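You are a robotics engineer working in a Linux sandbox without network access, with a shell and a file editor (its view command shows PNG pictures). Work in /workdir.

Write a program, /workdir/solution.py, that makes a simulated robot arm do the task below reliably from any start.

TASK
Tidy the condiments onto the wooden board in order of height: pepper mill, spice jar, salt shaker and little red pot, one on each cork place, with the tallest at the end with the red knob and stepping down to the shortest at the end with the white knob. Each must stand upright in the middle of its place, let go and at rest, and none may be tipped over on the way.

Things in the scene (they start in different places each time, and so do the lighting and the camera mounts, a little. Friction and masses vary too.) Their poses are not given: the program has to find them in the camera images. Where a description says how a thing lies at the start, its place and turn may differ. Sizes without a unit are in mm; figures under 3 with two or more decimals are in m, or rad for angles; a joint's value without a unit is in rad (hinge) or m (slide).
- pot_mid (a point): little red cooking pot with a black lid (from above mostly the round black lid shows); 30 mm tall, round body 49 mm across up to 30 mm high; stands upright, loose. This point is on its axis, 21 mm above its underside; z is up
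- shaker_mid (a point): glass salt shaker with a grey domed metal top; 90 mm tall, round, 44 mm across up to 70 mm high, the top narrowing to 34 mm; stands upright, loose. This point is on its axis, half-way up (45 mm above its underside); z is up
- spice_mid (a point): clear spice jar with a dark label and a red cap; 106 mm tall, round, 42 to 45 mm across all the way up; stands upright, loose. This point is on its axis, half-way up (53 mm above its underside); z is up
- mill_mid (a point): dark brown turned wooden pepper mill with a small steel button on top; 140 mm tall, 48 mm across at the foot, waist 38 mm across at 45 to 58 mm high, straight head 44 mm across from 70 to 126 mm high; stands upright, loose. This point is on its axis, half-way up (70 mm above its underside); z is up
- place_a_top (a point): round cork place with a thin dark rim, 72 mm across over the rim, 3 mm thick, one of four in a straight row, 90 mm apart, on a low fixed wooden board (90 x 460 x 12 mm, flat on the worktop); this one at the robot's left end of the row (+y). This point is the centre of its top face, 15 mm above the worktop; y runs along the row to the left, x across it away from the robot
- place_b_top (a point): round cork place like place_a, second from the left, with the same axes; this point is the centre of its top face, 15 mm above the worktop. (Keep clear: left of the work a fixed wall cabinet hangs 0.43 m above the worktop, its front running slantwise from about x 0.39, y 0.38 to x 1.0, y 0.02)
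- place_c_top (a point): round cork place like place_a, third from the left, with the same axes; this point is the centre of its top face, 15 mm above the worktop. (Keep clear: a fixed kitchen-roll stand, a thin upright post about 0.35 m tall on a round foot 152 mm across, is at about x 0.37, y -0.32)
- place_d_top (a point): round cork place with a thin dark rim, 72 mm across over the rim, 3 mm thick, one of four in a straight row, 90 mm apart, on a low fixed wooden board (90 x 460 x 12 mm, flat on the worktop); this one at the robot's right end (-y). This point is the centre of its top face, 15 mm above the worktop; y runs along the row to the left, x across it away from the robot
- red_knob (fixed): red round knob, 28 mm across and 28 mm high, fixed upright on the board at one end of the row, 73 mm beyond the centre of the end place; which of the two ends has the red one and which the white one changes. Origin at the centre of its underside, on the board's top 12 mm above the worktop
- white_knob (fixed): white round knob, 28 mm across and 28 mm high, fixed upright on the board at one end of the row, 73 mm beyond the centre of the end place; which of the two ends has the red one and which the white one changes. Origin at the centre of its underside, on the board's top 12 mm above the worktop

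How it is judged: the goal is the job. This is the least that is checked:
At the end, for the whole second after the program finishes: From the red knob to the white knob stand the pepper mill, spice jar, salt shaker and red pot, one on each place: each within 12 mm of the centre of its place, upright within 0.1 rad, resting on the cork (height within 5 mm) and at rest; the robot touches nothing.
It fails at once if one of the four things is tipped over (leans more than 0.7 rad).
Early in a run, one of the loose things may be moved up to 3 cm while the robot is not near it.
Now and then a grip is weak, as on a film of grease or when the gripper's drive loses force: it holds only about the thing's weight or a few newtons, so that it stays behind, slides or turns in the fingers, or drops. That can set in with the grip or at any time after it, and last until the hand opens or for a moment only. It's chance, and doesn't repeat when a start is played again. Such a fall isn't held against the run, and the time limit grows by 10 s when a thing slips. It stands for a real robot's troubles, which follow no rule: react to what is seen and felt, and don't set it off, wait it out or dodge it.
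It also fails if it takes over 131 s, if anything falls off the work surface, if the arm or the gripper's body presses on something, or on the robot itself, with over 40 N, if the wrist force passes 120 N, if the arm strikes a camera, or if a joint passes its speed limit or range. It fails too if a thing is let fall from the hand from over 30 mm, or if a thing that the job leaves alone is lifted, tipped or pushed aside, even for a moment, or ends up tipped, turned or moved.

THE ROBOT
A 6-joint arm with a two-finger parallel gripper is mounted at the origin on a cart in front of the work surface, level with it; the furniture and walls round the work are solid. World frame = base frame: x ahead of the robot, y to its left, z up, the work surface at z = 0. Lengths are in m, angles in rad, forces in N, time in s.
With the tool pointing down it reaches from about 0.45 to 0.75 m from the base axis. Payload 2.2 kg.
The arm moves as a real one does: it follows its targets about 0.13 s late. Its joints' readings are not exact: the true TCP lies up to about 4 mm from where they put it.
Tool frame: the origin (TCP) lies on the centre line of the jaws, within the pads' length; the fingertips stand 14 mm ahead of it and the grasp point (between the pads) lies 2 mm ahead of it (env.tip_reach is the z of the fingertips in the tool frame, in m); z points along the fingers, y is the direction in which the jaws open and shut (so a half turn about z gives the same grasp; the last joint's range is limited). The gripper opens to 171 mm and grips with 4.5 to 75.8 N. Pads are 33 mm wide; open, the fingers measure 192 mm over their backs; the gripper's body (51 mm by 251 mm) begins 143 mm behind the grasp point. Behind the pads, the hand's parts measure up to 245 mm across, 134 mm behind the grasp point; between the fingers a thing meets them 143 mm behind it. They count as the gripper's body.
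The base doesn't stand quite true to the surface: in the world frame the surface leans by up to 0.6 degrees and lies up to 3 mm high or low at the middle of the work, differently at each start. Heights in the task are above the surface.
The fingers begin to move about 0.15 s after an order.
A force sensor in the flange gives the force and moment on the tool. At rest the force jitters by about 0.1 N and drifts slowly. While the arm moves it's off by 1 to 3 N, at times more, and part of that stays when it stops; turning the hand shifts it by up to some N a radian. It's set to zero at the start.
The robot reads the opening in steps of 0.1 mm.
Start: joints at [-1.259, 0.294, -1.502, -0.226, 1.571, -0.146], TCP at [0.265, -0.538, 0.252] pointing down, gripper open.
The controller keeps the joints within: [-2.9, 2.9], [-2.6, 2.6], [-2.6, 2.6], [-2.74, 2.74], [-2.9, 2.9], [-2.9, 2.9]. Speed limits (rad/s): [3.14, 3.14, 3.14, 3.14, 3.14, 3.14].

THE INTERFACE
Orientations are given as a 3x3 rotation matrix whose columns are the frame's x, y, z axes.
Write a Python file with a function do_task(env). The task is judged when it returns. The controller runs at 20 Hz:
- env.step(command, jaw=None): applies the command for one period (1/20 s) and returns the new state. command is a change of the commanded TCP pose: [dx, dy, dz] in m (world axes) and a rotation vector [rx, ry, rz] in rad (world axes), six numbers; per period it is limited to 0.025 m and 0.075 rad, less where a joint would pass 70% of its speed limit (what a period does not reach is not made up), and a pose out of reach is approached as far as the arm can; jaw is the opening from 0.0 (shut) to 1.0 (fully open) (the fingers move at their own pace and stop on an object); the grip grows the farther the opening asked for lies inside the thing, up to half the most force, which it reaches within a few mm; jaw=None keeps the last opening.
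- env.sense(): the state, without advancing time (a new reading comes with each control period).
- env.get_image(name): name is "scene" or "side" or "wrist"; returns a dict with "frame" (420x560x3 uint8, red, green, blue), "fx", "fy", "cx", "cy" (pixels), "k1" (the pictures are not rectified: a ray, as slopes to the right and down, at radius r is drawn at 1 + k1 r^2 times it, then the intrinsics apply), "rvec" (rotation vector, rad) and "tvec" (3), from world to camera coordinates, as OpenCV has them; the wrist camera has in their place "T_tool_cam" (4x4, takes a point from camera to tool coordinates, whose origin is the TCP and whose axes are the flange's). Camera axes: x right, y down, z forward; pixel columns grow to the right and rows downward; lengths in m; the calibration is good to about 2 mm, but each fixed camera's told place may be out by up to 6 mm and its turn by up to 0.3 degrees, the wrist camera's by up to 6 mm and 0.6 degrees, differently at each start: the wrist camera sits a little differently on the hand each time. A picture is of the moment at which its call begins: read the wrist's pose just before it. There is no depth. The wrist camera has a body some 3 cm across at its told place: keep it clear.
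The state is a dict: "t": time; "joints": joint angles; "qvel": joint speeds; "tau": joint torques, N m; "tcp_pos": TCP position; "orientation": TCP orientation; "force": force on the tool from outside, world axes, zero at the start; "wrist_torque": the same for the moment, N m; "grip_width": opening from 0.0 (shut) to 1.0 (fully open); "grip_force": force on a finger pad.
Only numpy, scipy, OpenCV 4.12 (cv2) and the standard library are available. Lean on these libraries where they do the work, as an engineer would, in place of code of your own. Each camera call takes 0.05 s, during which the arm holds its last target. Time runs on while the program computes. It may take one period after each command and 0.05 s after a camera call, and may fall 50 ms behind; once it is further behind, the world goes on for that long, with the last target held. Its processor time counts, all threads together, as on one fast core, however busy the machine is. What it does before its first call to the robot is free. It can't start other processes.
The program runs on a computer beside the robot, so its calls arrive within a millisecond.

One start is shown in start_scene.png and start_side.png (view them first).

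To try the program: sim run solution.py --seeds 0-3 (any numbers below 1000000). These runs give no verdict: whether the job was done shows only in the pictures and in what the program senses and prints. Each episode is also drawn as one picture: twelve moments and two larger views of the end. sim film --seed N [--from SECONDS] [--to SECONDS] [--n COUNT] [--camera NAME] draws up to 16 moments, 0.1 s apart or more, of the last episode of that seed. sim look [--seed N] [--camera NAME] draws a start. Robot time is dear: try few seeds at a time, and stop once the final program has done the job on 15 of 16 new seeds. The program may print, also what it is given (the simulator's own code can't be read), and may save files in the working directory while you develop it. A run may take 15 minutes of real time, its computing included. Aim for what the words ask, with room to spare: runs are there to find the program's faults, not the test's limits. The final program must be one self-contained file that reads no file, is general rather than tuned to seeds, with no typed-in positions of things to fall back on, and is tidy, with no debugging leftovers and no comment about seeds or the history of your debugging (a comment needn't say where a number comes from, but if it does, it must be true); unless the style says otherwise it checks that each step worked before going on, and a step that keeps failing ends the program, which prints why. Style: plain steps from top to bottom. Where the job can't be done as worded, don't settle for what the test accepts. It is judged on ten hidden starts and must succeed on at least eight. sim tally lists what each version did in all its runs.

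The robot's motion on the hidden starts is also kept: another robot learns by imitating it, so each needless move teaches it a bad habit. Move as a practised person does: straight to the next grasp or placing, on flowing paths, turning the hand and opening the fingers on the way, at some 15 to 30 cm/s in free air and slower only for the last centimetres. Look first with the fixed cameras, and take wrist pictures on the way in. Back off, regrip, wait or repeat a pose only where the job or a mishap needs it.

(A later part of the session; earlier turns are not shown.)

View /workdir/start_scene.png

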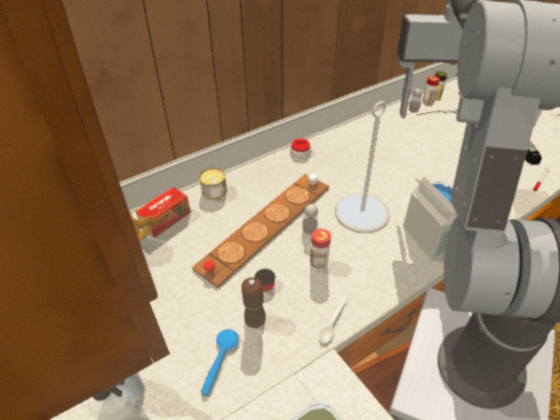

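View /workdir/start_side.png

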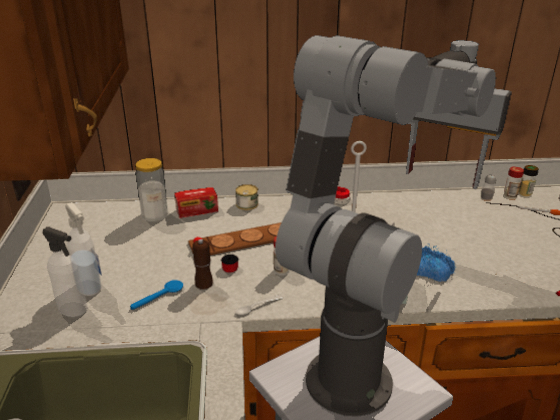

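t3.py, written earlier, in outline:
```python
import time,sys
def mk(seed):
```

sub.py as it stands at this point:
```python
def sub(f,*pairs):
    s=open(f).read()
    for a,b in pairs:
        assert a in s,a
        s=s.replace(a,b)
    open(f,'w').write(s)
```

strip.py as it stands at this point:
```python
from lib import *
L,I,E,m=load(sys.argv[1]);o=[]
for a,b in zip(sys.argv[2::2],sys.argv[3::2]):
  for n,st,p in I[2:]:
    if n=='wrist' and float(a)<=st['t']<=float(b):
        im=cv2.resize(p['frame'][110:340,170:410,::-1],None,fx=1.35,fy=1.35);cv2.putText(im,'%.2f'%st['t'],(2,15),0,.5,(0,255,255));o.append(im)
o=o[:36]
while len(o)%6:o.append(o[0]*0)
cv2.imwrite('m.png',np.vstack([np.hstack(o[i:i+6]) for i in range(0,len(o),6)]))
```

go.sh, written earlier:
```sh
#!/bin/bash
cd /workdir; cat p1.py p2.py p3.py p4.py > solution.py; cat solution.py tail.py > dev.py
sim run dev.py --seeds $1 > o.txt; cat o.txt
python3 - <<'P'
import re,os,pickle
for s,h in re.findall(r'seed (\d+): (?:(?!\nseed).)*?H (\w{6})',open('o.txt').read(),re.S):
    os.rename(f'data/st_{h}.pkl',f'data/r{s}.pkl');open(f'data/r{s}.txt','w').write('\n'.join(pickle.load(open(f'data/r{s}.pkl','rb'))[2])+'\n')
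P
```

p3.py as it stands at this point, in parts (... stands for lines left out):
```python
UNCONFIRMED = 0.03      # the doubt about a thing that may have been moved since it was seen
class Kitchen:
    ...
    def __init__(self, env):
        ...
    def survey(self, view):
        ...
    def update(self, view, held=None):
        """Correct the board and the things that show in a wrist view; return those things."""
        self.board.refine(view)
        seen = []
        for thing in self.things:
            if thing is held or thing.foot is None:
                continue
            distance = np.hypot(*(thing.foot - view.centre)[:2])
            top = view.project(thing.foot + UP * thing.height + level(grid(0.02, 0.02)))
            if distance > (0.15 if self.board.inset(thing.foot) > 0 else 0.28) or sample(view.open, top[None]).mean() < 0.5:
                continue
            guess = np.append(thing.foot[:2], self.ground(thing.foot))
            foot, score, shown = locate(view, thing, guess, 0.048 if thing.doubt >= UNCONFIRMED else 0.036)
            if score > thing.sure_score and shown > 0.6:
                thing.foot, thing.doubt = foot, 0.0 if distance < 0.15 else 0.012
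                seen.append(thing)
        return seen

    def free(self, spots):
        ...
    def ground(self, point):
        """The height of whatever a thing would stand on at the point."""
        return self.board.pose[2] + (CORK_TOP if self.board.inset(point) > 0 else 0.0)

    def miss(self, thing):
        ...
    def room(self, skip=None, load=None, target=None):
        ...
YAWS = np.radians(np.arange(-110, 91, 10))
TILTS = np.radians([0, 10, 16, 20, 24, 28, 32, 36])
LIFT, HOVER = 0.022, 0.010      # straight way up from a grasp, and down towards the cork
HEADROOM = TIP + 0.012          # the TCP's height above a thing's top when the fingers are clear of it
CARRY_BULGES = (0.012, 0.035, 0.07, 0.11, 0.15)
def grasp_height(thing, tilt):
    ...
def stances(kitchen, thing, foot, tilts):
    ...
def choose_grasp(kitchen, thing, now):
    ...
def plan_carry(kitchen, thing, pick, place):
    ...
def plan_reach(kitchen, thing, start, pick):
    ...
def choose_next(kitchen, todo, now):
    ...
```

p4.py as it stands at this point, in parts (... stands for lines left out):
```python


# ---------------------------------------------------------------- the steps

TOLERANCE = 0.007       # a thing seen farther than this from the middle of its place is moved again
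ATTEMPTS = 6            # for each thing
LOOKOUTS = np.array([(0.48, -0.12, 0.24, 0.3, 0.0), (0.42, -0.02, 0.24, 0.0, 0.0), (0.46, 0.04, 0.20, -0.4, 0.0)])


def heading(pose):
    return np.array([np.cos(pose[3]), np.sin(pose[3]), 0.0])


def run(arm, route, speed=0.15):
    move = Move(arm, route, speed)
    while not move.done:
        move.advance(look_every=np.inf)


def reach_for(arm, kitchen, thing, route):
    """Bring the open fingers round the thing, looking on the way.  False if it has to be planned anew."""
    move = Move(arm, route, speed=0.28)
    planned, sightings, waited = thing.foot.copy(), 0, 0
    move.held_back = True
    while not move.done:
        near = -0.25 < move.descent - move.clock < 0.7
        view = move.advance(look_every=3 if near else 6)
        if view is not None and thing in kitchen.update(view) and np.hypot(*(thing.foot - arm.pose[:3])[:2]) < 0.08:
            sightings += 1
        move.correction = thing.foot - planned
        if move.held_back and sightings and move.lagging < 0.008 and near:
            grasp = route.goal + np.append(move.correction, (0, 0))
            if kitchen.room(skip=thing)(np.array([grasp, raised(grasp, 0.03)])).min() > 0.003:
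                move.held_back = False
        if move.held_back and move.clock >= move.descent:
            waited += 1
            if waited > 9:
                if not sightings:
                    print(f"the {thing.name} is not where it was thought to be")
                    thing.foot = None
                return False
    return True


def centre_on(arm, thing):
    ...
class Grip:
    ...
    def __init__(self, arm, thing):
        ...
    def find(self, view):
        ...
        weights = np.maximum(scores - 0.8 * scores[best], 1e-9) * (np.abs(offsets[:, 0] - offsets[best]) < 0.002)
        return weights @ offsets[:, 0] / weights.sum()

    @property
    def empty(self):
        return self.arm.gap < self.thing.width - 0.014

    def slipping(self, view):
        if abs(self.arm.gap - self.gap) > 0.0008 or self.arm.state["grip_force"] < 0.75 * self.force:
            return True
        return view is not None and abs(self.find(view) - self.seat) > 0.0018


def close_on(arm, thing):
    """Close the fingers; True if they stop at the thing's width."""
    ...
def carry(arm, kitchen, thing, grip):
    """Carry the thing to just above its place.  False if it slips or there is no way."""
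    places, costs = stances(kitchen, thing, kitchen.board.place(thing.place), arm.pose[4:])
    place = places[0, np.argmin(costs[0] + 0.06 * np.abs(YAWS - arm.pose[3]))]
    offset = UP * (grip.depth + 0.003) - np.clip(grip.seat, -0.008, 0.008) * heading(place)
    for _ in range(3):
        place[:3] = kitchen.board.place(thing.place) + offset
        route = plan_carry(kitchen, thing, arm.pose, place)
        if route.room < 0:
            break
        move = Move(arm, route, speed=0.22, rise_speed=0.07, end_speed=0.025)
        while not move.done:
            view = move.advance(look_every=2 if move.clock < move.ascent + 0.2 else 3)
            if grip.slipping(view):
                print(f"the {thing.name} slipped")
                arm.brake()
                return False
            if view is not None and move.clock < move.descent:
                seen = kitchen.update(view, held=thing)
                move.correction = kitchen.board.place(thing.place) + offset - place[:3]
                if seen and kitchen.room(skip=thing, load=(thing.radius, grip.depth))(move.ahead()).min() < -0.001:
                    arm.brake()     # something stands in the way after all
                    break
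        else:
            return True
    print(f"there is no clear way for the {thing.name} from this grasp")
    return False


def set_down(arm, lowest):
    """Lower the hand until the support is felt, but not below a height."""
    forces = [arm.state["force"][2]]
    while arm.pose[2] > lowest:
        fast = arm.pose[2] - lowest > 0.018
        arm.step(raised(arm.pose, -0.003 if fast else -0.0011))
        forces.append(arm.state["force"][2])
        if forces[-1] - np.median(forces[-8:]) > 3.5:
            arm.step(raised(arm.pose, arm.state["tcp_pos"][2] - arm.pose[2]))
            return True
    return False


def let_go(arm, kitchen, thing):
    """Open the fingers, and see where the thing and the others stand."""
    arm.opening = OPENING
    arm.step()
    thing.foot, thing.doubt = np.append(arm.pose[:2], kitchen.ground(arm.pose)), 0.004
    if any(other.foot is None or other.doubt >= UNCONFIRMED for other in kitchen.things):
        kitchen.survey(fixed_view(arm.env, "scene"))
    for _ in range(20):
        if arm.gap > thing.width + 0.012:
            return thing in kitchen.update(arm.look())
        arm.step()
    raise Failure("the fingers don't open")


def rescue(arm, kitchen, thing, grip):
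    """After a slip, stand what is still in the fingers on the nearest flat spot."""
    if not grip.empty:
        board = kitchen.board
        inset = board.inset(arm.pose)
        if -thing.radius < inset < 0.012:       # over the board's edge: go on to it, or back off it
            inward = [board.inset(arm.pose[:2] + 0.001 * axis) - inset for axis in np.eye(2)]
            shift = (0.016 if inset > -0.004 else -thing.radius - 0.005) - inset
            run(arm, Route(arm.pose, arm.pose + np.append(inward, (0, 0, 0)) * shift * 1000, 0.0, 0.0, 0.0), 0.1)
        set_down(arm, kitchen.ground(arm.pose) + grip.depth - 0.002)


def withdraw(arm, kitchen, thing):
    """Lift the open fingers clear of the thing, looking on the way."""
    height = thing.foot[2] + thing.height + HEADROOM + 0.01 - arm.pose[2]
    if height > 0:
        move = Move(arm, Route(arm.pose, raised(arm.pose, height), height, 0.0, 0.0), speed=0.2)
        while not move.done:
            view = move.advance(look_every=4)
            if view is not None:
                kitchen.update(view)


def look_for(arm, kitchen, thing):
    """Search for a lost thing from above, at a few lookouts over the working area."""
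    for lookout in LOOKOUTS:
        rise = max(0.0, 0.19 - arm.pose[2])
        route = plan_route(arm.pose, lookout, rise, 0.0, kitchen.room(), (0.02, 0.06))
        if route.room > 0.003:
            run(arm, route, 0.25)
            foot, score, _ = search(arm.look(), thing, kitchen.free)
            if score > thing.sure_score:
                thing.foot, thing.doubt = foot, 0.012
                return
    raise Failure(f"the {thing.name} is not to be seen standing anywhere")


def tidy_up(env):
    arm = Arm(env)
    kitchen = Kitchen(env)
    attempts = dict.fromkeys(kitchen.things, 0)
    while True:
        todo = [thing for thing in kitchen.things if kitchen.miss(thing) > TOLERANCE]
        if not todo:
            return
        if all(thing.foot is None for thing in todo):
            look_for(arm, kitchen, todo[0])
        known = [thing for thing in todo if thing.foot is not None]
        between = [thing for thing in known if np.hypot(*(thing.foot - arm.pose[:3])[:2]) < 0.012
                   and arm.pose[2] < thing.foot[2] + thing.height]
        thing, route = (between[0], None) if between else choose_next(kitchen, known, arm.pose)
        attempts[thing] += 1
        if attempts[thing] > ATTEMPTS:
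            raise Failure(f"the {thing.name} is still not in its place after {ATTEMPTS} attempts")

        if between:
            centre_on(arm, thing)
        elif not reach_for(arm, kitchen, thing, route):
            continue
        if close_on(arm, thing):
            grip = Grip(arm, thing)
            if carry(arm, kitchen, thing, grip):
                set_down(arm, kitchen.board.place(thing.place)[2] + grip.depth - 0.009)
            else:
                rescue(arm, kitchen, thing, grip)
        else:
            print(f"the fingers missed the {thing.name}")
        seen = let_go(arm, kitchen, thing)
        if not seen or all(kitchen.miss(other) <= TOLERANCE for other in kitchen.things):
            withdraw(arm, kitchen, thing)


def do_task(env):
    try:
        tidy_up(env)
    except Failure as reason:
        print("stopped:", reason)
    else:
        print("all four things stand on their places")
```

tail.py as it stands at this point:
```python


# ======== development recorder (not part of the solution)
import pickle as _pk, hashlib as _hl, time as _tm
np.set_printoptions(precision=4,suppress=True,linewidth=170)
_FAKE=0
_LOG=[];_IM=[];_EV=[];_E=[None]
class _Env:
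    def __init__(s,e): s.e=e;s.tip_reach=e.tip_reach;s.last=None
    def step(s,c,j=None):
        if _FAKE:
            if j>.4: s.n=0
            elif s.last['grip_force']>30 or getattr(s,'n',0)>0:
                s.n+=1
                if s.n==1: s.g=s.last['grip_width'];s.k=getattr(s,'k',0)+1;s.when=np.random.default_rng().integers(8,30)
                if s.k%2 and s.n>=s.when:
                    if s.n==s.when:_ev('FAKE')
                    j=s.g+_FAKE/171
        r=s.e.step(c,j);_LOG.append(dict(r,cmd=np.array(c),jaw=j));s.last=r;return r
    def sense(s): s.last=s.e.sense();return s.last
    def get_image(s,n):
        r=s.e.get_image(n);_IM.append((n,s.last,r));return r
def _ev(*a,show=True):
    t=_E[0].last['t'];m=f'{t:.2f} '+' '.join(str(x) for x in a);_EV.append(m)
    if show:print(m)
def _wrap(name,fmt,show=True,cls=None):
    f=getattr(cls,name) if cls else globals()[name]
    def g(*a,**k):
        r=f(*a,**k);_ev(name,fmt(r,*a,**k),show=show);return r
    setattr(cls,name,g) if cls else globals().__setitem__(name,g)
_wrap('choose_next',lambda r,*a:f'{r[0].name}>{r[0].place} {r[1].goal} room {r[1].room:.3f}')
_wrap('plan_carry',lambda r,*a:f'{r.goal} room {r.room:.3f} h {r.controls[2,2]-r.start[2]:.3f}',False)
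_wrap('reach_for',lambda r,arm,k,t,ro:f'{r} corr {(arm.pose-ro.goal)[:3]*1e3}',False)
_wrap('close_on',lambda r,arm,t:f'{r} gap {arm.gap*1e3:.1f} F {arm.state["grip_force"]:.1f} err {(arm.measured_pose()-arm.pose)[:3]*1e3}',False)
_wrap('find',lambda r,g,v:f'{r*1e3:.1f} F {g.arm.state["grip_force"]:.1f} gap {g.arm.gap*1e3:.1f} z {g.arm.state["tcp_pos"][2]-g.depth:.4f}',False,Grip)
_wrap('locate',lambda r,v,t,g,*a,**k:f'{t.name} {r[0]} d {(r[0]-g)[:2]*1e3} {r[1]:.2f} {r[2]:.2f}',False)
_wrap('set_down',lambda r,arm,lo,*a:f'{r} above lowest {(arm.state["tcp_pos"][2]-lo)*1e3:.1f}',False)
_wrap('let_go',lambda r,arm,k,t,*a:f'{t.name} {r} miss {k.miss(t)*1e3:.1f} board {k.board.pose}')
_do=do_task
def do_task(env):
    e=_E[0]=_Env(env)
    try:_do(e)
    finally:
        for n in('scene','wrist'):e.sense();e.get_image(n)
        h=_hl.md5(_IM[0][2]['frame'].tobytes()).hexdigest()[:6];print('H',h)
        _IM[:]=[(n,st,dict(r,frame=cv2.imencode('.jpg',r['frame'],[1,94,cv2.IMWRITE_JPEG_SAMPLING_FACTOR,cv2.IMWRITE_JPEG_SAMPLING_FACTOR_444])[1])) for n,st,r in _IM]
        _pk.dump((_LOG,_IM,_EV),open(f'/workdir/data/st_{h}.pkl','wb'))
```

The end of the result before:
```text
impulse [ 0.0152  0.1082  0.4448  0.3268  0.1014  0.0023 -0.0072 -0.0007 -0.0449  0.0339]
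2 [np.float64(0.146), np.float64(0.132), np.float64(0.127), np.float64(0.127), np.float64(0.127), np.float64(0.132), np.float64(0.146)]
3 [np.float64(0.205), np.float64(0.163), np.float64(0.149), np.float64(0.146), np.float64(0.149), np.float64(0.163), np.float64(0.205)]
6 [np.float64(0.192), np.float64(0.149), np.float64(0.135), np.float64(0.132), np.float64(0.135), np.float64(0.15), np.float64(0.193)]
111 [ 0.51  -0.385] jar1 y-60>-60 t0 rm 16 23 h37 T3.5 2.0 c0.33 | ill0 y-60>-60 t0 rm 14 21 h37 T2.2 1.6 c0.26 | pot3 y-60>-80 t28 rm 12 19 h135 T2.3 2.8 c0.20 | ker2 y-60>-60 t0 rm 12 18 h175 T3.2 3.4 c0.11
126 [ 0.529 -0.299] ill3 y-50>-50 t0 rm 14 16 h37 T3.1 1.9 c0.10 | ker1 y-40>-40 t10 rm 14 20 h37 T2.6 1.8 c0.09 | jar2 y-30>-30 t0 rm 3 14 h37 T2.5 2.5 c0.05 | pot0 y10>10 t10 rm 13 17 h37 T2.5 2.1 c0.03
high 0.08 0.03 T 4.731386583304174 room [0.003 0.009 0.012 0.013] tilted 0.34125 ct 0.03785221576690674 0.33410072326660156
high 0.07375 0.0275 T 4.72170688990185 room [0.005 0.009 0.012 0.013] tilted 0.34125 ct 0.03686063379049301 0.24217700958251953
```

```bash
cd /workdir; export OMP_NUM_THREADS=1; cat > t9.py <<'E'
from t3 import *
k=mk(0);k.board.pose=np.array([.5818,-.2088,-.002,-.3347])
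for i,t in enumerate(k.things):t.place=i;t.foot=k.board.place(i)
th=k.things[3];th.foot=np.array([.4605,.068,-.002]);now=np.array([.625,-.08,.09,-.698,0])
c,pick,place=choose_grasp(k,th,now);print(c,pick,place);r=plan_carry(k,th,pick,place);print(r.cost,r.room,r.controls[2])
for sw in(0,-.06,.06,.13):
  for tu in TURNINGS:
    P=Route(pick,place,LIFT,HOVER,.012,sw,tu).poses(24,2);R=k.room(skip=th,load=(.0245,.022))(P);print(sw,tu,(R.min(0)*1e3).round(),R.argmin(0))
E
python3 t9.py
```

```text
0.1805675906743431 [0.461 0.068 0.02  0.349 0.   ] [ 0.537 -0.336  0.035  0.524  0.   ]
0.6217858269286545 0.01210830904973522 [ 0.44  -0.145  0.057]
0 (0.05, 0.85) [132.  24.  65.  78.  38.  -6.  50. 118.  12. 126. 383.  55. 148.] [ 9 25 27  8 14 17  0  0 27  4 25  0 25]
0 (0.0, 0.5) [129.  24.  65.  72.  36.  -7.  50. 118.  12. 126. 383.  55. 148.] [ 9 25 27  9 14 17  0  0 27  4 25  0 25]
0 (0.5, 1.0) [133.  24.  65.  81.  43.  -2.  50. 118.  12. 126. 383.  55. 148.] [10 25 27  8 14 17  0  0 27  4 25  0 25]
-0.06 (0.05, 0.85) [147.  24.  46.  83.  83.  20.  50. 118.  12. 126. 383.  45. 148.] [ 6 25 18  0 16 19  0  0 27  4 25 10 25]
-0.06 (0.0, 0.5) [146.  24.  46.  83.  81.  20.  50. 118.  12. 126. 383.  45. 148.] [ 6 25 18  0 14 19  0  0 27  4 25 10 25]
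-0.06 (0.5, 1.0) [147.  24.  46.  83.  83.  20.  50. 118.  12. 126. 383.  45. 148.] [ 6 25 18  0 16 19  0  0 27  4 25 10 25]
0.06 (0.05, 0.85) [ 96.  24.  65.  43.  -6. -24.  50. 118.  12. 125. 383.  55. 148.] [11 25 27 13 14 18  0  0 27  5 25  0 25]
0.06 (0.0, 0.5) [ 96.  24.  65.  41.  -9. -24.  50. 118.  12. 126. 383.  55. 148.] [11 25 27 12 14 18  0  0 27  4 25  0 25]
0.06 (0.5, 1.0) [ 96.  24.  65.  43.  -2. -24.  50. 118.  12. 124. 383.  55. 148.] [11 25 27 13 14 18  0  0 27  5 25  0 25]
0.13 (0.05, 0.85) [ 52.  24.  65.  -8. -37. -33.  50. 118.  12. 123. 383.  55. 148.] [11 25 27 13 15 18  0  0 27  5 25  0 25]
0.13 (0.0, 0.5) [ 52.  24.  65.  -8. -37. -33.  50. 118.  12. 123. 383.  55. 148.] [11 25 27 13 15 18  0  0 27  5 25  0 25]
0.13 (0.5, 1.0) [ 52.  24.  65.  -8. -37. -33.  50. 118.  12. 123. 383.  55. 148.] [11 25 27 13 15 18  0  0 27  5 25  0 25]
```

```bash
cd /workdir; python3 - <<'E'
from sub import sub
sub('p3.py',("""            top = view.project(thing.foot + UP * thing.height + level(grid(0.02, 0.02)))
            if distance > (0.15 if self.board.inset(thing.foot) > 0 else 0.28) or sample(view.open, top[None]).mean() < 0.5:
""","""            top = view.project(thing.foot + UP * thing.height + level(grid(0.015, 0.015)))
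            near = distance < (0.15 if self.board.inset(thing.foot) > 0 else 0.28)
            if not near or sample(view.open, top[None]).mean() < 0.4:
"""))
s=open('p4.py').read()
a=s.index("def set_down(");b=s.index("def let_go(")
s=s[:a]+'''def set_down(arm, grip, support):
    """Lower the hand until the support, expected at that height, is felt."""
    forces = [arm.state["force"][2]]
    while not grip.empty and (height := arm.pose[2] - grip.depth - support) > -0.008:
        arm.step(raised(arm.pose, -np.clip(0.15 * height, 0.0011, 0.004)))
        forces.append(arm.state["force"][2])
        if forces[-1] - np.median(forces[-8:]) > 3.5:
            arm.step(raised(arm.pose, arm.state["tcp_pos"][2] - arm.pose[2]))
            return


'''+s[b:]
a=s.index("def rescue(");b=s.index("def withdraw(")
s=s[:a]+'''def rescue(arm, kitchen, thing, grip):
    """After a slip, stand what is still in the fingers on the nearest flat, free spot."""
    if grip.empty:
        return
    shifts = grid(0.084, 0.007)
    spots = arm.pose + np.pad(shifts, ((0, 0), (0, 3)))
    inset = kitchen.board.inset(spots)
    spots[:, 2] = kitchen.ground(spots) + grip.depth
    room = kitchen.room(skip=thing, load=(thing.radius, grip.depth))(spots).min(1)
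    unfit = (room < 0.002) | ((inset > -thing.radius) & (inset < 0.012))
    spot = spots[np.argmin(np.linalg.norm(shifts, axis=1) + unfit)]
    if np.any(spot[:2] != arm.pose[:2]):
        run(arm, Route(arm.pose, np.concatenate([spot[:2], arm.pose[2:]]), 0.0, 0.0, 0.0), 0.1)
    set_down(arm, grip, kitchen.ground(arm.pose) + 0.005)


'''+s[b:]
open('p4.py','w').write(s)
sub('p4.py',("set_down(arm, kitchen.board.place(thing.place)[2] + grip.depth - 0.009)","set_down(arm, grip, kitchen.board.place(thing.place)[2])"),
("view = move.advance(look_every=3 if near else 6)","""exploring = len(kitchen.board.sightings) < 20 or any(other.doubt > 0 for other in kitchen.things)
        view = move.advance(look_every=4 if near else 7 if exploring else np.inf)"""),
("        if view is not None and thing in kitchen.update(view) and np.hypot(*(thing.foot - arm.pose[:3])[:2]) < 0.08:\n            sightings += 1\n",
"        if view is not None and thing in kitchen.update(view) and thing.doubt == 0:\n            sightings += 1\n"),
("waited > 9","waited > 10"),
("""        todo = [thing for thing in kitchen.things if kitchen.miss(thing) > TOLERANCE]
""","""        todo = misplaced(arm, kitchen)
"""),
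("""        between = [thing for thing in known if np.hypot(*(thing.foot - arm.pose[:3])[:2]) < 0.012
                   and arm.pose[2] < thing.foot[2] + thing.height]
""","""        between = [thing for thing in known if between_fingers(arm, thing)]
"""),
("all(kitchen.miss(other) <= TOLERANCE for other in kitchen.things)","not misplaced(arm, kitchen)"),
("TOLERANCE = 0.007       # a thing seen farther than this from the middle of its place is moved again\n",""),
("def run(arm",'''def between_fingers(arm, thing):
    return (thing.foot is not None and np.hypot(*(thing.foot - arm.pose[:3])[:2]) < 0.012
            and arm.pose[2] < thing.foot[2] + thing.height)


def misplaced(arm, kitchen):
    """The things still to be moved; one that is between the fingers is seen best, so it is judged more strictly."""
    return [thing for thing in kitchen.things
            if kitchen.miss(thing) > (0.005 if between_fingers(arm, thing) else 0.008)]


def run(arm'''))
sub('p3.py',("return self.board.pose[2] + (CORK_TOP if self.board.inset(point) > 0 else 0.0)","return self.board.pose[2] + CORK_TOP * (self.board.inset(point) > 0)"))
sub('tail.py',("lambda r,arm,lo,*a:f'{r} above lowest {(arm.state[\"tcp_pos\"][2]-lo)*1e3:.1f}'","lambda r,arm,g,lo:f'height {(arm.state[\"tcp_pos\"][2]-lo-g.depth)*1e3:.1f}'"),
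("integers(8,30)","integers(8,24)"),("j=s.g+_FAKE/171","j=s.g+_FAKE/171 if s.n<s.when+3 else j"))
E
./go.sh 14,23,37 5
```

```text
seed 14: ran (35.12 s, 0.32 s of it while the program computed)
  peaks (forces smoothed over 0.04 s; joint_speed as a share of its limit): {'wrist_N': 48.56, 'joint_speed': 0.39}
  printed:
    0.00 choose_next salt shaker>2 [ 0.427  -0.1785  0.047  -1.3963  0.    ] room 0.017
    5.17 FAKE
    the salt shaker slipped
    6.27 let_go salt shaker True miss 3.4 board [ 0.577  -0.2162  0.0006 -0.2352]
    6.27 choose_next spice jar>1 [ 0.5155 -0.051   0.06   -0.1745  0.    ] room 0.016
    the spice jar slipped
    10.37 let_go spice jar True miss 137.9 board [ 0.5756 -0.2171  0.0006 -0.2346]
    11.72 FAKE
    the spice jar slipped
    12.62 let_go spice jar True miss 57.0 board [ 0.5755 -0.218   0.0005 -0.2348]
    12.62 choose_next spice jar>1 [ 0.5458 -0.1338  0.0755 -0.1745  0.    ] room 0.010
    the spice jar is not where it was thought to be
    14.12 choose_next pepper mill>0 [ 0.4375 -0.1015  0.0806 -0.3491  0.    ] room 0.014
    18.87 let_go pepper mill True miss 0.9 board [ 0.5756 -0.2171  0.0004 -0.235 ]
    18.87 choose_next red pot>3 [0.4525 0.076  0.0231 0.3491 0.1745] room 0.013
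    22.67 FAKE
    the red pot slipped
    23.72 let_go red pot True miss 334.1 board [ 0.5757 -0.2173  0.0001 -0.2342]
    23.72 choose_next red pot>3 [ 0.4146 -0.0407  0.0228  0.3491  0.1745] room 0.007
    28.87 let_go red pot False miss 1.3 board [ 0.5758 -0.2199 -0.0001 -0.231 ]
    stopped: the spice jar is not to be seen standing anywhere
    H 9b7a1a
seed 23: ran (36.05 s, 0.3 s of it while the program computed)
  peaks (forces smoothed over 0.04 s; joint_speed as a share of its limit): {'wrist_N': 18.46, 'joint_speed': 0.45}
  printed:
    0.00 choose_next pepper mill>3 [ 0.4125 -0.154   0.08   -1.0472  0.1745] room 0.013
    4.53 FAKE
    the pepper mill slipped
    5.33 let_go pepper mill True miss 231.5 board [ 0.607  -0.289   0.004  -0.4824]
    5.33 choose_next pepper mill>3 [ 0.4885 -0.184   0.084  -0.6981  0.1745] room 0.010
    10.43 let_go pepper mill True miss 1.2 board [ 0.6069 -0.2914  0.004  -0.4776]
    10.43 choose_next salt shaker>1 [ 0.498  -0.043   0.0508 -0.6981  0.    ] room 0.012
    15.33 FAKE
    the salt shaker slipped
    16.43 let_go salt shaker False miss 35.8 board [ 0.6075 -0.2911  0.0037 -0.4778]
    17.03 choose_next spice jar>2 [ 0.463   0.0415  0.0639 -0.5236  0.2793] room 0.014
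    23.48 let_go spice jar True miss 0.8 board [ 0.6067 -0.2917  0.0031 -0.4778]
    23.48 choose_next salt shaker>1 [ 0.6058 -0.2232  0.0658 -0.5236  0.    ] room 0.013
    the salt shaker is not where it was thought to be
    25.78 choose_next red pot>0 [0.59   0.0015 0.0251 0.3491 0.    ] room 0.014
    29.58 FAKE
    the red pot slipped
    30.53 let_go red pot True miss 3.5 board [ 0.6074 -0.2931  0.0034 -0.4848]
    stopped: the salt shaker is not to be seen standing anywhere
    H 760ac9
seed 37: ran (37.33 s, 0.38 s of it while the program computed)
  peaks (forces smoothed over 0.04 s; joint_speed as a share of its limit): {'wrist_N': 23.37, 'joint_speed': 0.37}
  printed:
    0.00 choose_next spice jar>2 [ 0.5505 -0.0305  0.06   -0.6981  0.    ] room 0.016
    4.88 FAKE
    the spice jar slipped
    5.73 let_go spice jar True miss 174.3 board [ 0.5673 -0.2681 -0.0005 -0.4529]
    9.18 let_go spice jar True miss 1.2 board [ 0.5666 -0.2686 -0.0005 -0.4571]
    9.18 choose_next salt shaker>1 [ 0.421  -0.1185  0.0465 -0.5236  0.    ] room 0.015
    12.93 FAKE
    the salt shaker slipped
    13.93 let_go salt shaker False miss 149.6 board [ 0.5666 -0.2688 -0.0005 -0.4553]
    14.58 choose_next salt shaker>1 [ 0.4811 -0.1221  0.0465  0.5236  0.    ] room 0.017
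    the salt shaker is not where it was thought to be
    16.63 choose_next red pot>0 [ 0.4545 -0.1965  0.0215  0.5236  0.    ] room 0.014
    20.68 let_go red pot True miss 19.5 board [ 0.5671 -0.2704 -0.0006 -0.4529]
    20.68 choose_next red pot>0 [ 0.609  -0.1583  0.0364  0.5236  0.    ] room 0.012
    23.57 FAKE
    24.27 let_go red pot True miss 2.7 board [ 0.5671 -0.2705 -0.0009 -0.4562]
    24.27 choose_next pepper mill>3 [0.429  0.1315 0.0795 0.5236 0.    ] room 0.012
    31.77 let_go pepper mill True miss 1.2 board [ 0.5669 -0.2706 -0.0011 -0.4532]
    stopped: the salt shaker is not to be seen standing anywhere
    H 5717af
seed 14 drawn, picture: /workdir/pics/film_64_14.png
seed 23 drawn, picture: /workdir/pics/film_64_23.png
seed 37 drawn, picture: /workdir/pics/film_64_37.png
3 run
```

```bash
cd /workdir; python3 strip.py 14 8.5 13.2; cp m.png ma.png; python3 strip.py 23 15.1 17 ; cp m.png mb.png; python3 strip.py 37 12.8 14.6 19 20.7;  python3 -c "
import cv2,numpy as np
cv2.imwrite('m.png',np.vstack([cv2.imread(f) for f in('ma.png','mb.png','m.png')]))"; awk '$1>8.6 && $1<10.5' data/r14.txt | grep -v "locate"; awk '$1>17.5 && $1<21' data/r37.txt | grep -v "mill\|jar"
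```

View /workdir/m.png

View /workdir/pics/film_64_37.png

```text
9.17 reach_for True corr [-2.4358 -3.9965  0.6461]
9.67 close_on True gap 43.6 F 37.9 err [ 0.6829 -0.1585  1.1009]
9.67 find -0.5 F 37.9 gap 43.6 z 0.0006
9.67 plan_carry [ 0.5866 -0.1732  0.0797 -0.1745  0.    ] room 0.021 h 0.041
10.07 set_down height -4.3
10.37 let_go spice jar True miss 137.9 board [ 0.5756 -0.2171  0.0006 -0.2346]
17.58 locate red pot [ 0.454  -0.1975 -0.0005] d [-0.5  0. ] 1.08 1.00
17.93 reach_for True corr [-0.474  -0.9992 -0.0225]
18.43 close_on True gap 46.0 F 37.9 err [ 0.4829 -0.7037  1.0188]
18.43 find -0.4 F 37.9 gap 46.0 z -0.0005
18.43 plan_carry [ 0.6271 -0.1485  0.0405  0.5236  0.    ] room 0.028 h 0.041
18.58 find -0.4 F 37.9 gap 46.0 z -0.0005
18.73 find -0.4 F 37.9 gap 46.0 z 0.0037
18.88 find -0.4 F 37.9 gap 46.0 z 0.0155
19.03 find -0.4 F 37.9 gap 46.0 z 0.0271
19.23 find -0.4 F 37.9 gap 46.0 z 0.0391
19.43 find -0.2 F 37.9 gap 46.0 z 0.0394
19.63 find -0.3 F 37.9 gap 46.0 z 0.0438
19.83 find -1.0 F 37.9 gap 46.0 z 0.0421
20.03 find 0.4 F 38.3 gap 46.1 z 0.0310
20.33 set_down height 2.0
20.38 locate salt shaker [ 0.387 -0.173  0.   ] d [ 1. -3.] 0.29 1.00
20.38 locate salt shaker [ 0.519  -0.1155  0.    ] d [ 1.  -1.5] 0.27 1.00
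20.38 locate salt shaker [ 0.421 -0.188  0.   ] d [-1. -2.] 0.23 1.00
20.68 locate red pot [ 0.609  -0.1583  0.0144] d [-17.5  -9.5] 0.94 0.88
20.68 let_go red pot True miss 19.5 board [ 0.5671 -0.2704 -0.0006 -0.4529]
20.68 plan_carry [ 0.508  -0.3917  0.0944  0.5236  0.    ] room 0.015 h 0.095
20.68 plan_carry [ 0.6262 -0.149   0.0364  0.5236  0.    ] room 0.029 h 0.025
20.68 choose_next red pot>0 [ 0.609  -0.1583  0.0364  0.5236  0.    ] room 0.012
20.93 locate red pot [ 0.609  -0.1583  0.0143] d [0. 0.] 0.94 0.88
```

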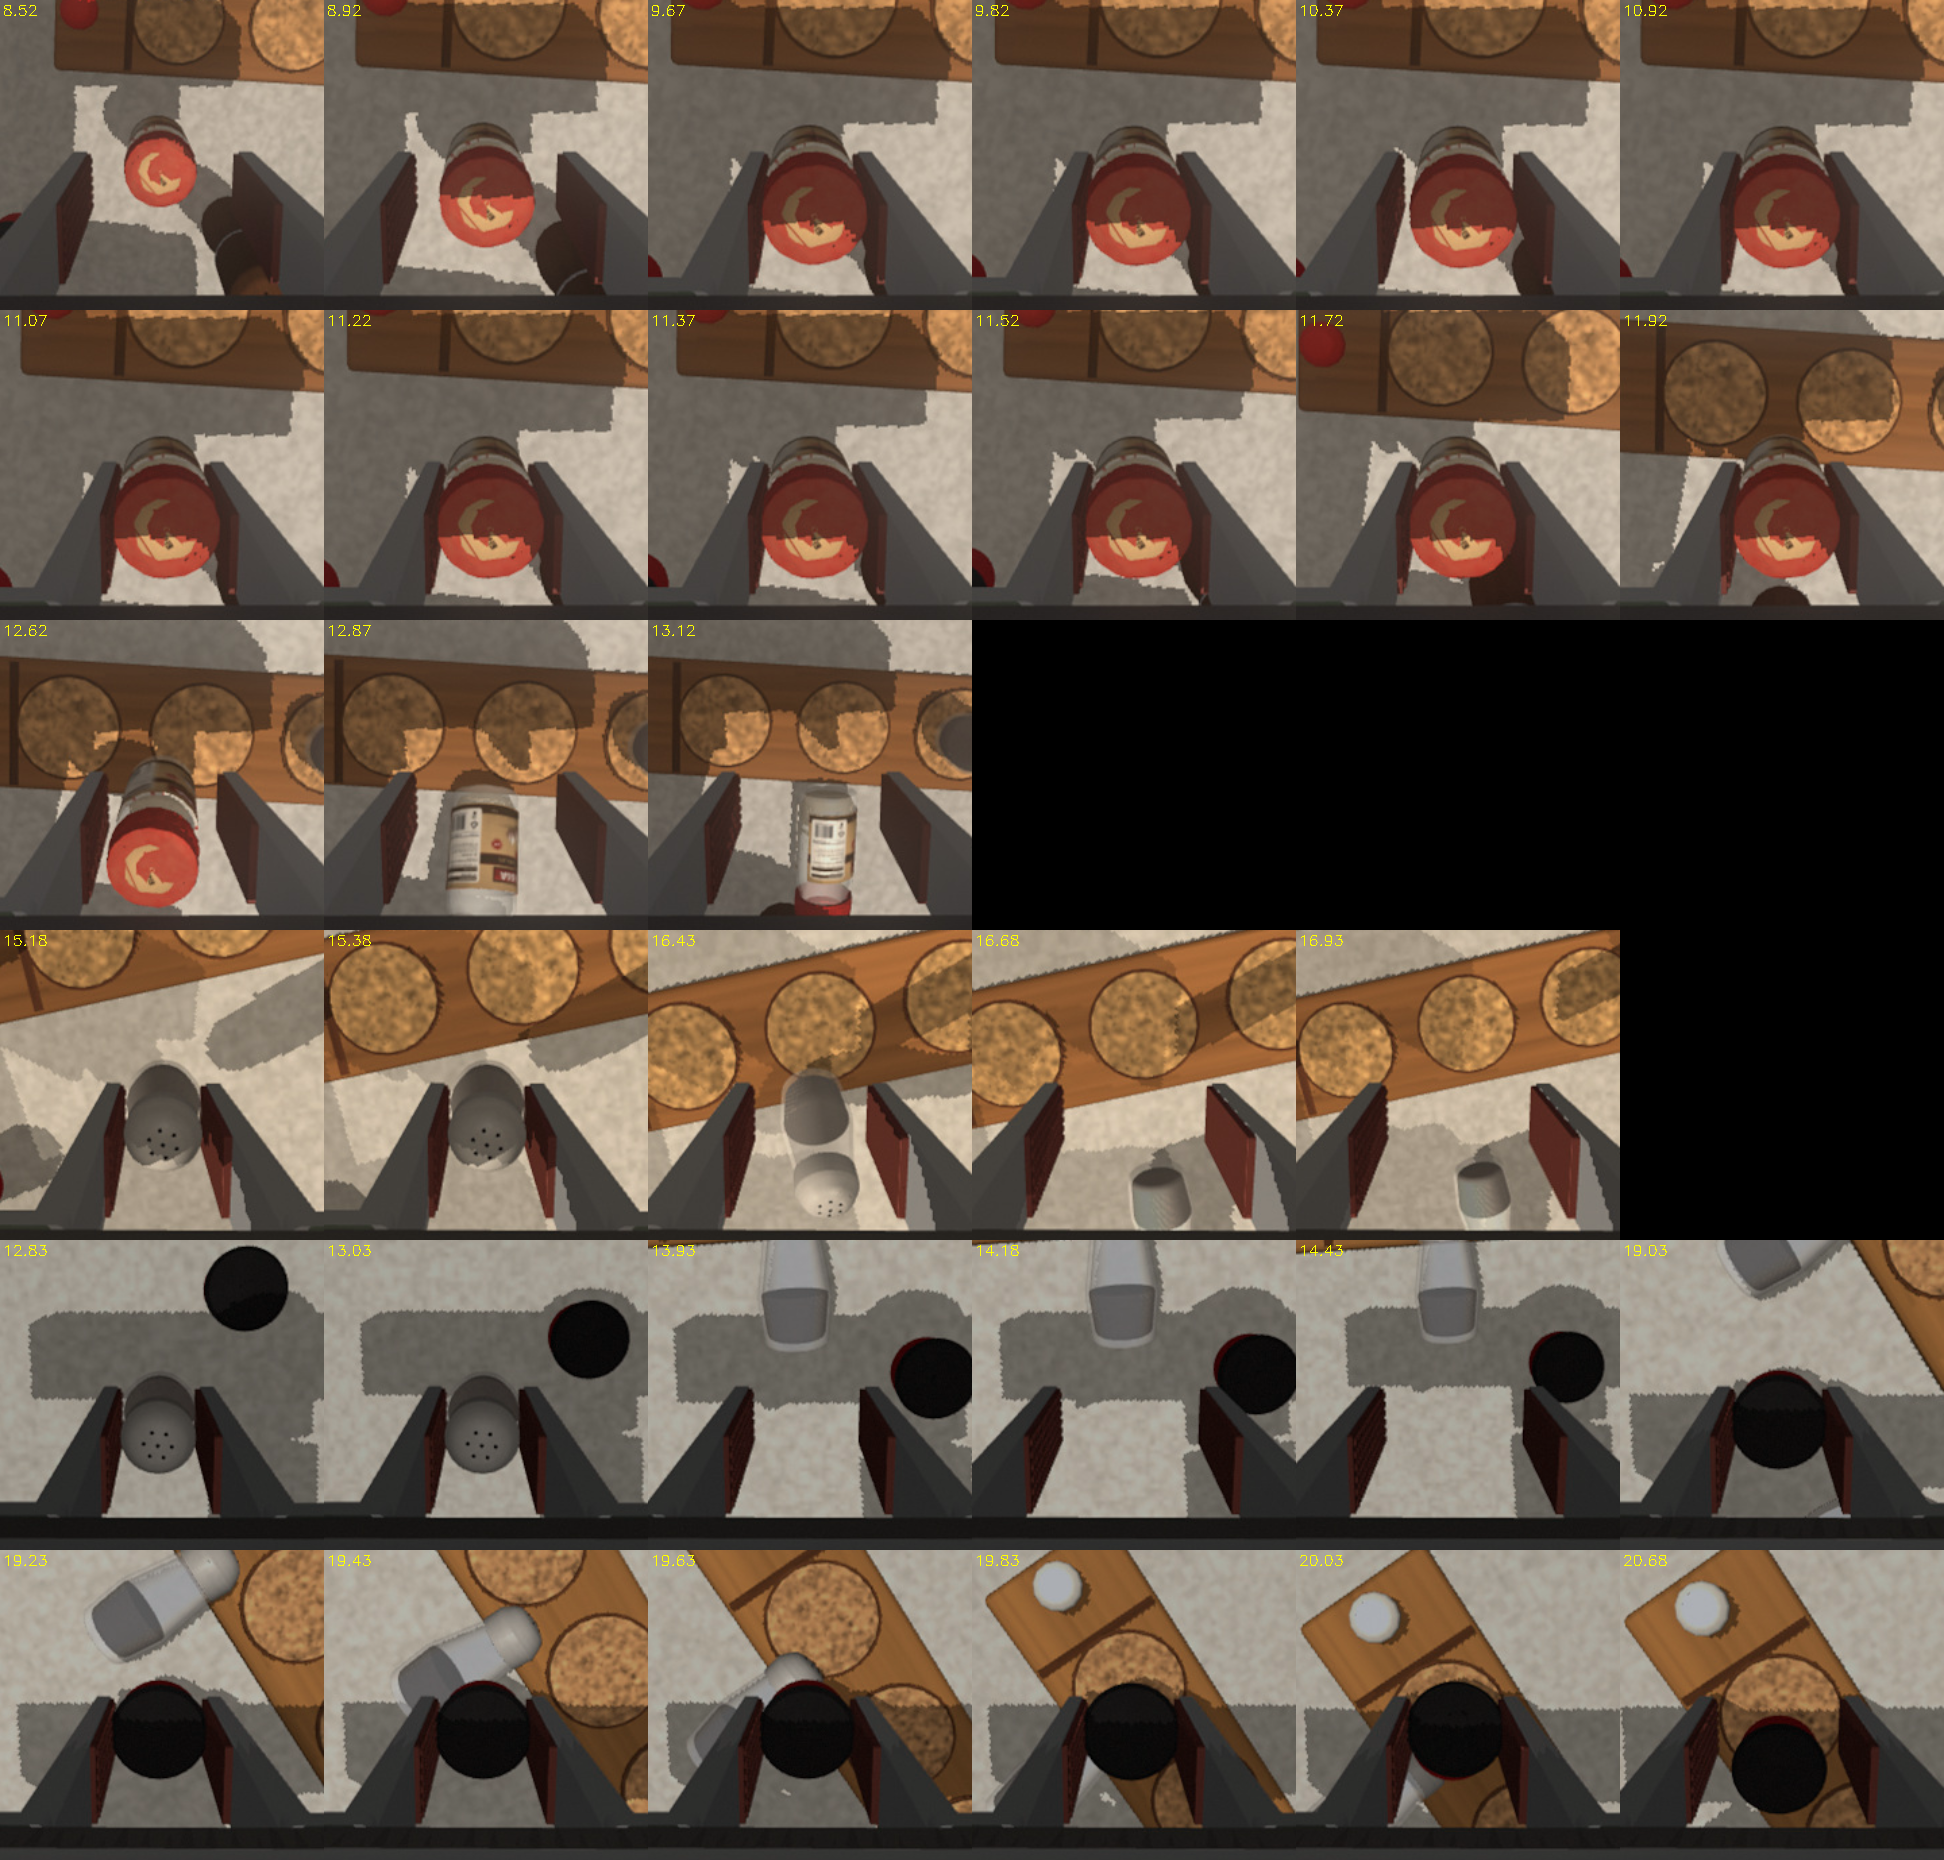

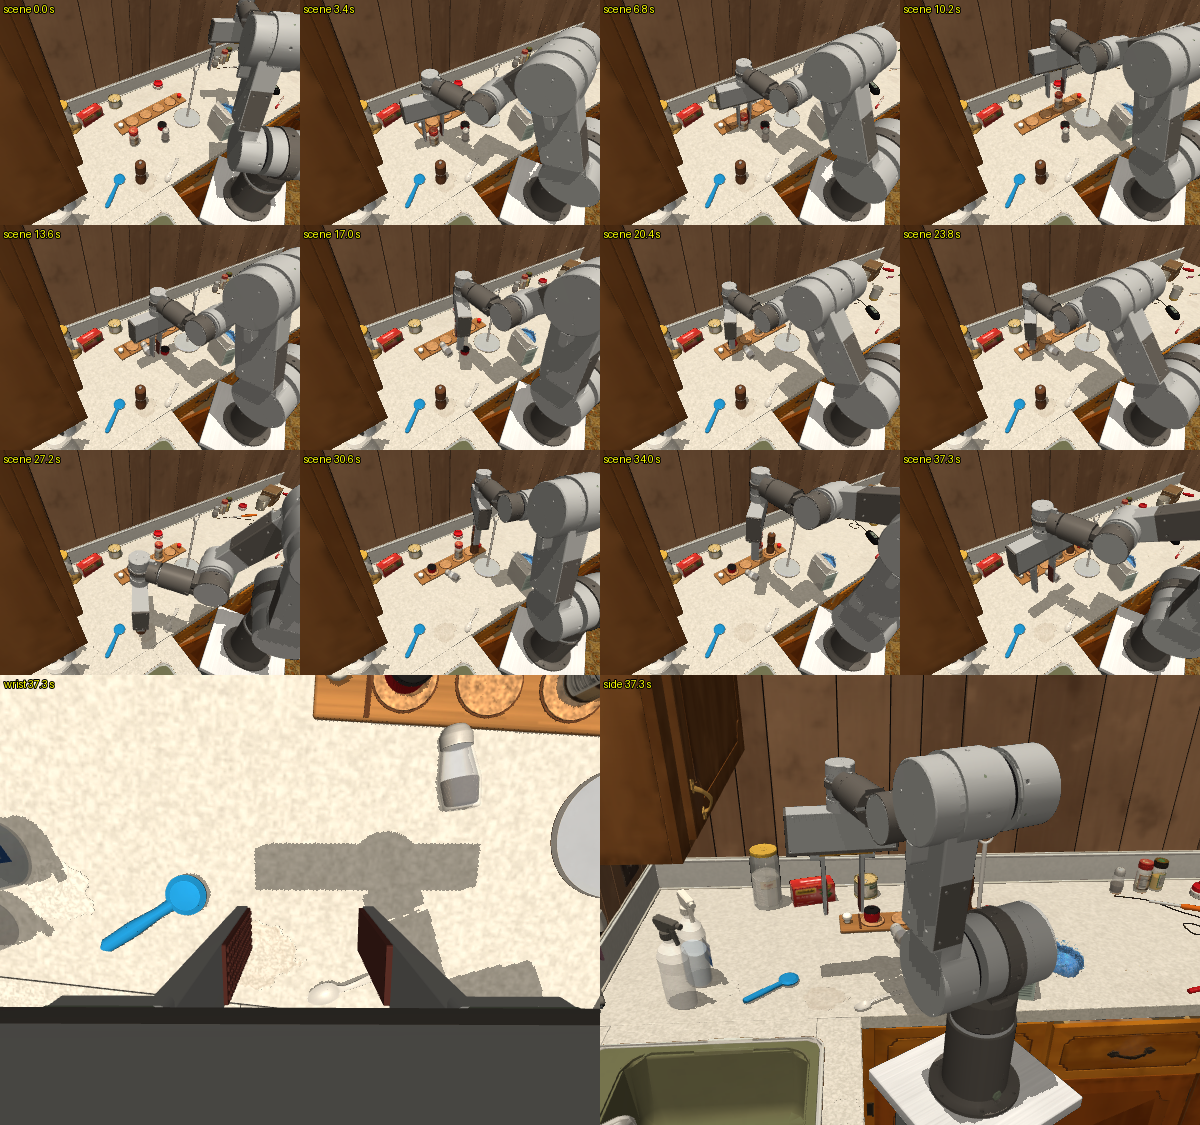

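```bash
cd /workdir; python3 - <<'E'
from sub import sub
sub('p4.py',("""    def slipping(self, view):
        if abs(self.arm.gap - self.gap) > 0.0008 or self.arm.state["grip_force"] < 0.75 * self.force:
""","""    @property
    def slack(self):
        return self.arm.state["grip_force"] < 0.75 * self.force

    def slipping(self, view):
        if self.slack or abs(self.arm.gap - self.gap) > 0.0008:
"""),
("""                print(f"the {thing.name} slipped")
                arm.brake()
""","""                print(f"the {thing.name} slipped")
                if not grip.slack:      # it may be dragging already; one that only starts to fall lands ahead
                    arm.brake()
"""),
("(inset > -thing.radius) & (inset < 0.012)","(inset > -thing.radius - 0.008 * aloft) & (inset < 0.022)"),
("    shifts = grid(0.084, 0.007)\n","    aloft = arm.pose[2] - grip.depth > kitchen.ground(arm.pose) + 0.01\n    shifts = grid(0.084, 0.007)\n"),
("unfit = (room < 0.002) |","unfit = (room < 0.002 * aloft) |"),
("""        seen = let_go(arm, kitchen, thing)
        if not seen or not misplaced(arm, kitchen):
            withdraw(arm, kitchen, thing)
""","""        if not let_go(arm, kitchen, thing) and not withdraw(arm, kitchen, thing):
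            look_for(arm, kitchen, thing)
"""),
("""        if not todo:
            return
""","""        if not todo:
            withdraw(arm, kitchen, thing)
            return
"""))
s=open('p4.py').read()
a=s.index("def withdraw(");b=s.index("def look_for(");c=s.index("def tidy_up(");d=s.index("def do_task(")
s=s[:a]+'''def withdraw(arm, kitchen, thing):
    """Lift the open fingers clear of the thing; True if it is seen standing on the way."""
    height = max(thing.foot[2] + thing.height + HEADROOM + 0.01 - arm.pose[2], 0.002)
    move = Move(arm, Route(arm.pose, raised(arm.pose, height), height, 0.0, 0.0), speed=0.2)
    seen = False
    while not move.done:
        view = move.advance(look_every=4)
        seen |= view is not None and thing in kitchen.update(view)
    return seen


def look_for(arm, kitchen, thing):
    """Search for a lost thing from above: first from here, then from lookouts over the working area."""
    thing.foot = None
    for lookout in [np.array([*arm.pose[:2], max(arm.pose[2], 0.17), arm.pose[3], 0.0]), *LOOKOUTS]:
        route = plan_route(arm.pose, lookout, max(0.0, 0.17 - arm.pose[2]), 0.0, kitchen.room(), (0.02, 0.06))
        if route.room > 0.003:
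            run(arm, route, 0.25)
            view = arm.look()
            matches = [search(view, thing, kitchen.free)]
            matches += [locate(view, thing, kitchen.board.place(index), 0.045) for index in range(4)]
            foot, score, _ = max(matches, key=lambda match: match[1])
            if score > thing.sure_score:
                thing.foot, thing.doubt = foot, 0.012
                return
    raise Failure(f"the {thing.name} is not to be seen standing anywhere; it may have fallen over")


def move_one(arm, kitchen, todo, attempts):
    """Make one attempt at taking one of the things to its place; return that thing."""
    # Get the fingers round it.
    if all(thing.foot is None for thing in todo):
        look_for(arm, kitchen, todo[0])
    thing, route = next((thing for thing in todo if between_fingers(arm, thing)), None), None
    if thing is None:
        thing, route = choose_next(kitchen, [thing for thing in todo if thing.foot is not None], arm.pose)
    attempts[thing] += 1
    if attempts[thing] > ATTEMPTS:
        raise Failure(f"the {thing.name} is still not in its place after {ATTEMPTS} attempts")
    if route is None:
        centre_on(arm, thing)
    elif not reach_for(arm, kitchen, thing, route):
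        if thing.foot is None:
            look_for(arm, kitchen, thing)
        return thing

    # Grip it, carry it over and set it down.
    if close_on(arm, thing):
        grip = Grip(arm, thing)
        if carry(arm, kitchen, thing, grip):
            set_down(arm, grip, kitchen.board.place(thing.place)[2])
        else:
            rescue(arm, kitchen, thing, grip)
    else:
        print(f"the fingers missed the {thing.name}")

    # Let go, and see that it stands.
    if not (let_go(arm, kitchen, thing) or withdraw(arm, kitchen, thing)):
        look_for(arm, kitchen, thing)
    return thing


def do_task(env):
    try:
        arm = Arm(env)
        kitchen = Kitchen(env)
        attempts = dict.fromkeys(kitchen.things, 0)
        while todo := misplaced(arm, kitchen):
            thing = move_one(arm, kitchen, todo, attempts)
            if not misplaced(arm, kitchen):
                withdraw(arm, kitchen, thing)
        print("all four things stand on their places")
    except Failure as reason:
        print("stopped:", reason)
'''
open('p4.py','w').write(s)
E
./go.sh 14,23,37 5
```

```text
seed 14: ran (37.19 s, 0.39 s of it while the program computed)
  peaks (forces smoothed over 0.04 s; joint_speed as a share of its limit): {'wrist_N': 15.31, 'joint_speed': 0.46}
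  printed:
    0.00 choose_next salt shaker>2 [ 0.427  -0.1785  0.047  -1.3963  0.    ] room 0.017
    4.99 FAKE
    the salt shaker slipped
    5.89 let_go salt shaker True miss 19.5 board [ 0.577  -0.2161  0.0006 -0.235 ]
    5.89 choose_next salt shaker>2 [ 0.55   -0.2495  0.0626 -0.6981  0.    ] room 0.002
    10.54 let_go salt shaker True miss 3.0 board [ 0.5762 -0.2172  0.0008 -0.2379]
    10.54 choose_next spice jar>1 [ 0.5155 -0.051   0.06   -0.1745  0.    ] room 0.015
    14.29 FAKE
    the spice jar slipped
    15.04 let_go spice jar True miss 20.1 board [ 0.5754 -0.218   0.0007 -0.2349]
    17.59 let_go spice jar True miss 1.6 board [ 0.5755 -0.2183  0.0006 -0.2345]
    17.59 choose_next pepper mill>0 [ 0.4375 -0.1015  0.0806 -0.1745  0.    ] room 0.014
    21.49 FAKE
    the pepper mill slipped
    22.39 let_go pepper mill True miss 42.2 board [ 0.5753 -0.2173  0.0004 -0.2365]
    22.39 choose_next red pot>3 [0.453  0.0755 0.0231 0.3491 0.1745] room 0.008
    28.94 let_go red pot False miss 1.8 board [ 0.5758 -0.22    0.0001 -0.2315]
    30.44 choose_next pepper mill>0 [ 0.571  -0.0641  0.0954  0.6981  0.    ] room 0.012
    the pepper mill is not where it was thought to be
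    stopped: the pepper mill is not to be seen standing anywhere; it may have fallen over
    H 9b7a1a
seed 23: ran (35.99 s, 0.44 s of it while the program computed)
  peaks (forces smoothed over 0.04 s; joint_speed as a share of its limit): {'wrist_N': 30.99, 'joint_speed': 0.41}
  printed:
    0.00 choose_next pepper mill>3 [ 0.4125 -0.154   0.08   -1.0472  0.1745] room 0.013
    the pepper mill slipped
    4.54 let_go pepper mill True miss 291.0 board [ 0.607  -0.2888  0.0037 -0.4807]
    8.24 let_go pepper mill True miss 0.8 board [ 0.6079 -0.2906  0.004  -0.4787]
    8.24 choose_next salt shaker>1 [ 0.498  -0.043   0.0507 -0.6981  0.    ] room 0.012
    13.14 FAKE
    the salt shaker slipped
    14.04 let_go salt shaker True miss 22.9 board [ 0.6077 -0.2912  0.0038 -0.4762]
    14.04 choose_next spice jar>2 [0.4625 0.0415 0.0637 0.1745 0.2793] room 0.010
    the spice jar slipped
    18.39 let_go spice jar True miss 388.8 board [ 0.6075 -0.2918  0.0036 -0.4765]
    19.89 FAKE
    the spice jar slipped
    20.64 let_go spice jar True miss 254.9 board [ 0.6075 -0.2919  0.0035 -0.4766]
    24.49 let_go spice jar True miss 1.0 board [ 0.6072 -0.2939  0.0034 -0.475 ]
    24.49 choose_next salt shaker>1 [ 0.6211 -0.2426  0.0654  0.3491  0.    ] room 0.013
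    28.39 FAKE
    28.74 let_go salt shaker True miss 1.0 board [ 0.6069 -0.2952  0.0033 -0.4819]
    28.74 choose_next red pot>0 [ 0.59   -0.004   0.0253  0.3491  0.    ] room 0.014
    33.99 let_go red pot True miss 0.6 board [ 0.608  -0.2953  0.003  -0.4762]
    all four things stand on their places
    H 760ac9
seed 37: ran (12.36 s, 0.21 s of it while the program computed)
  peaks (forces smoothed over 0.04 s; joint_speed as a share of its limit): {'wrist_N': 3.79, 'joint_speed': 0.37}
  printed:
    0.00 choose_next spice jar>2 [ 0.5505 -0.0305  0.06   -0.6981  0.    ] room 0.016
    5.21 FAKE
    the spice jar slipped
    6.26 let_go spice jar False miss 63.3 board [ 0.5669 -0.2684 -0.0005 -0.4558]
    stopped: the spice jar is not to be seen standing anywhere; it may have fallen over
    H 5717af
seed 14 drawn, picture: /workdir/pics/film_67_14.png
seed 23 drawn, picture: /workdir/pics/film_67_23.png
seed 37 drawn, picture: /workdir/pics/film_67_37.png
3 run
```

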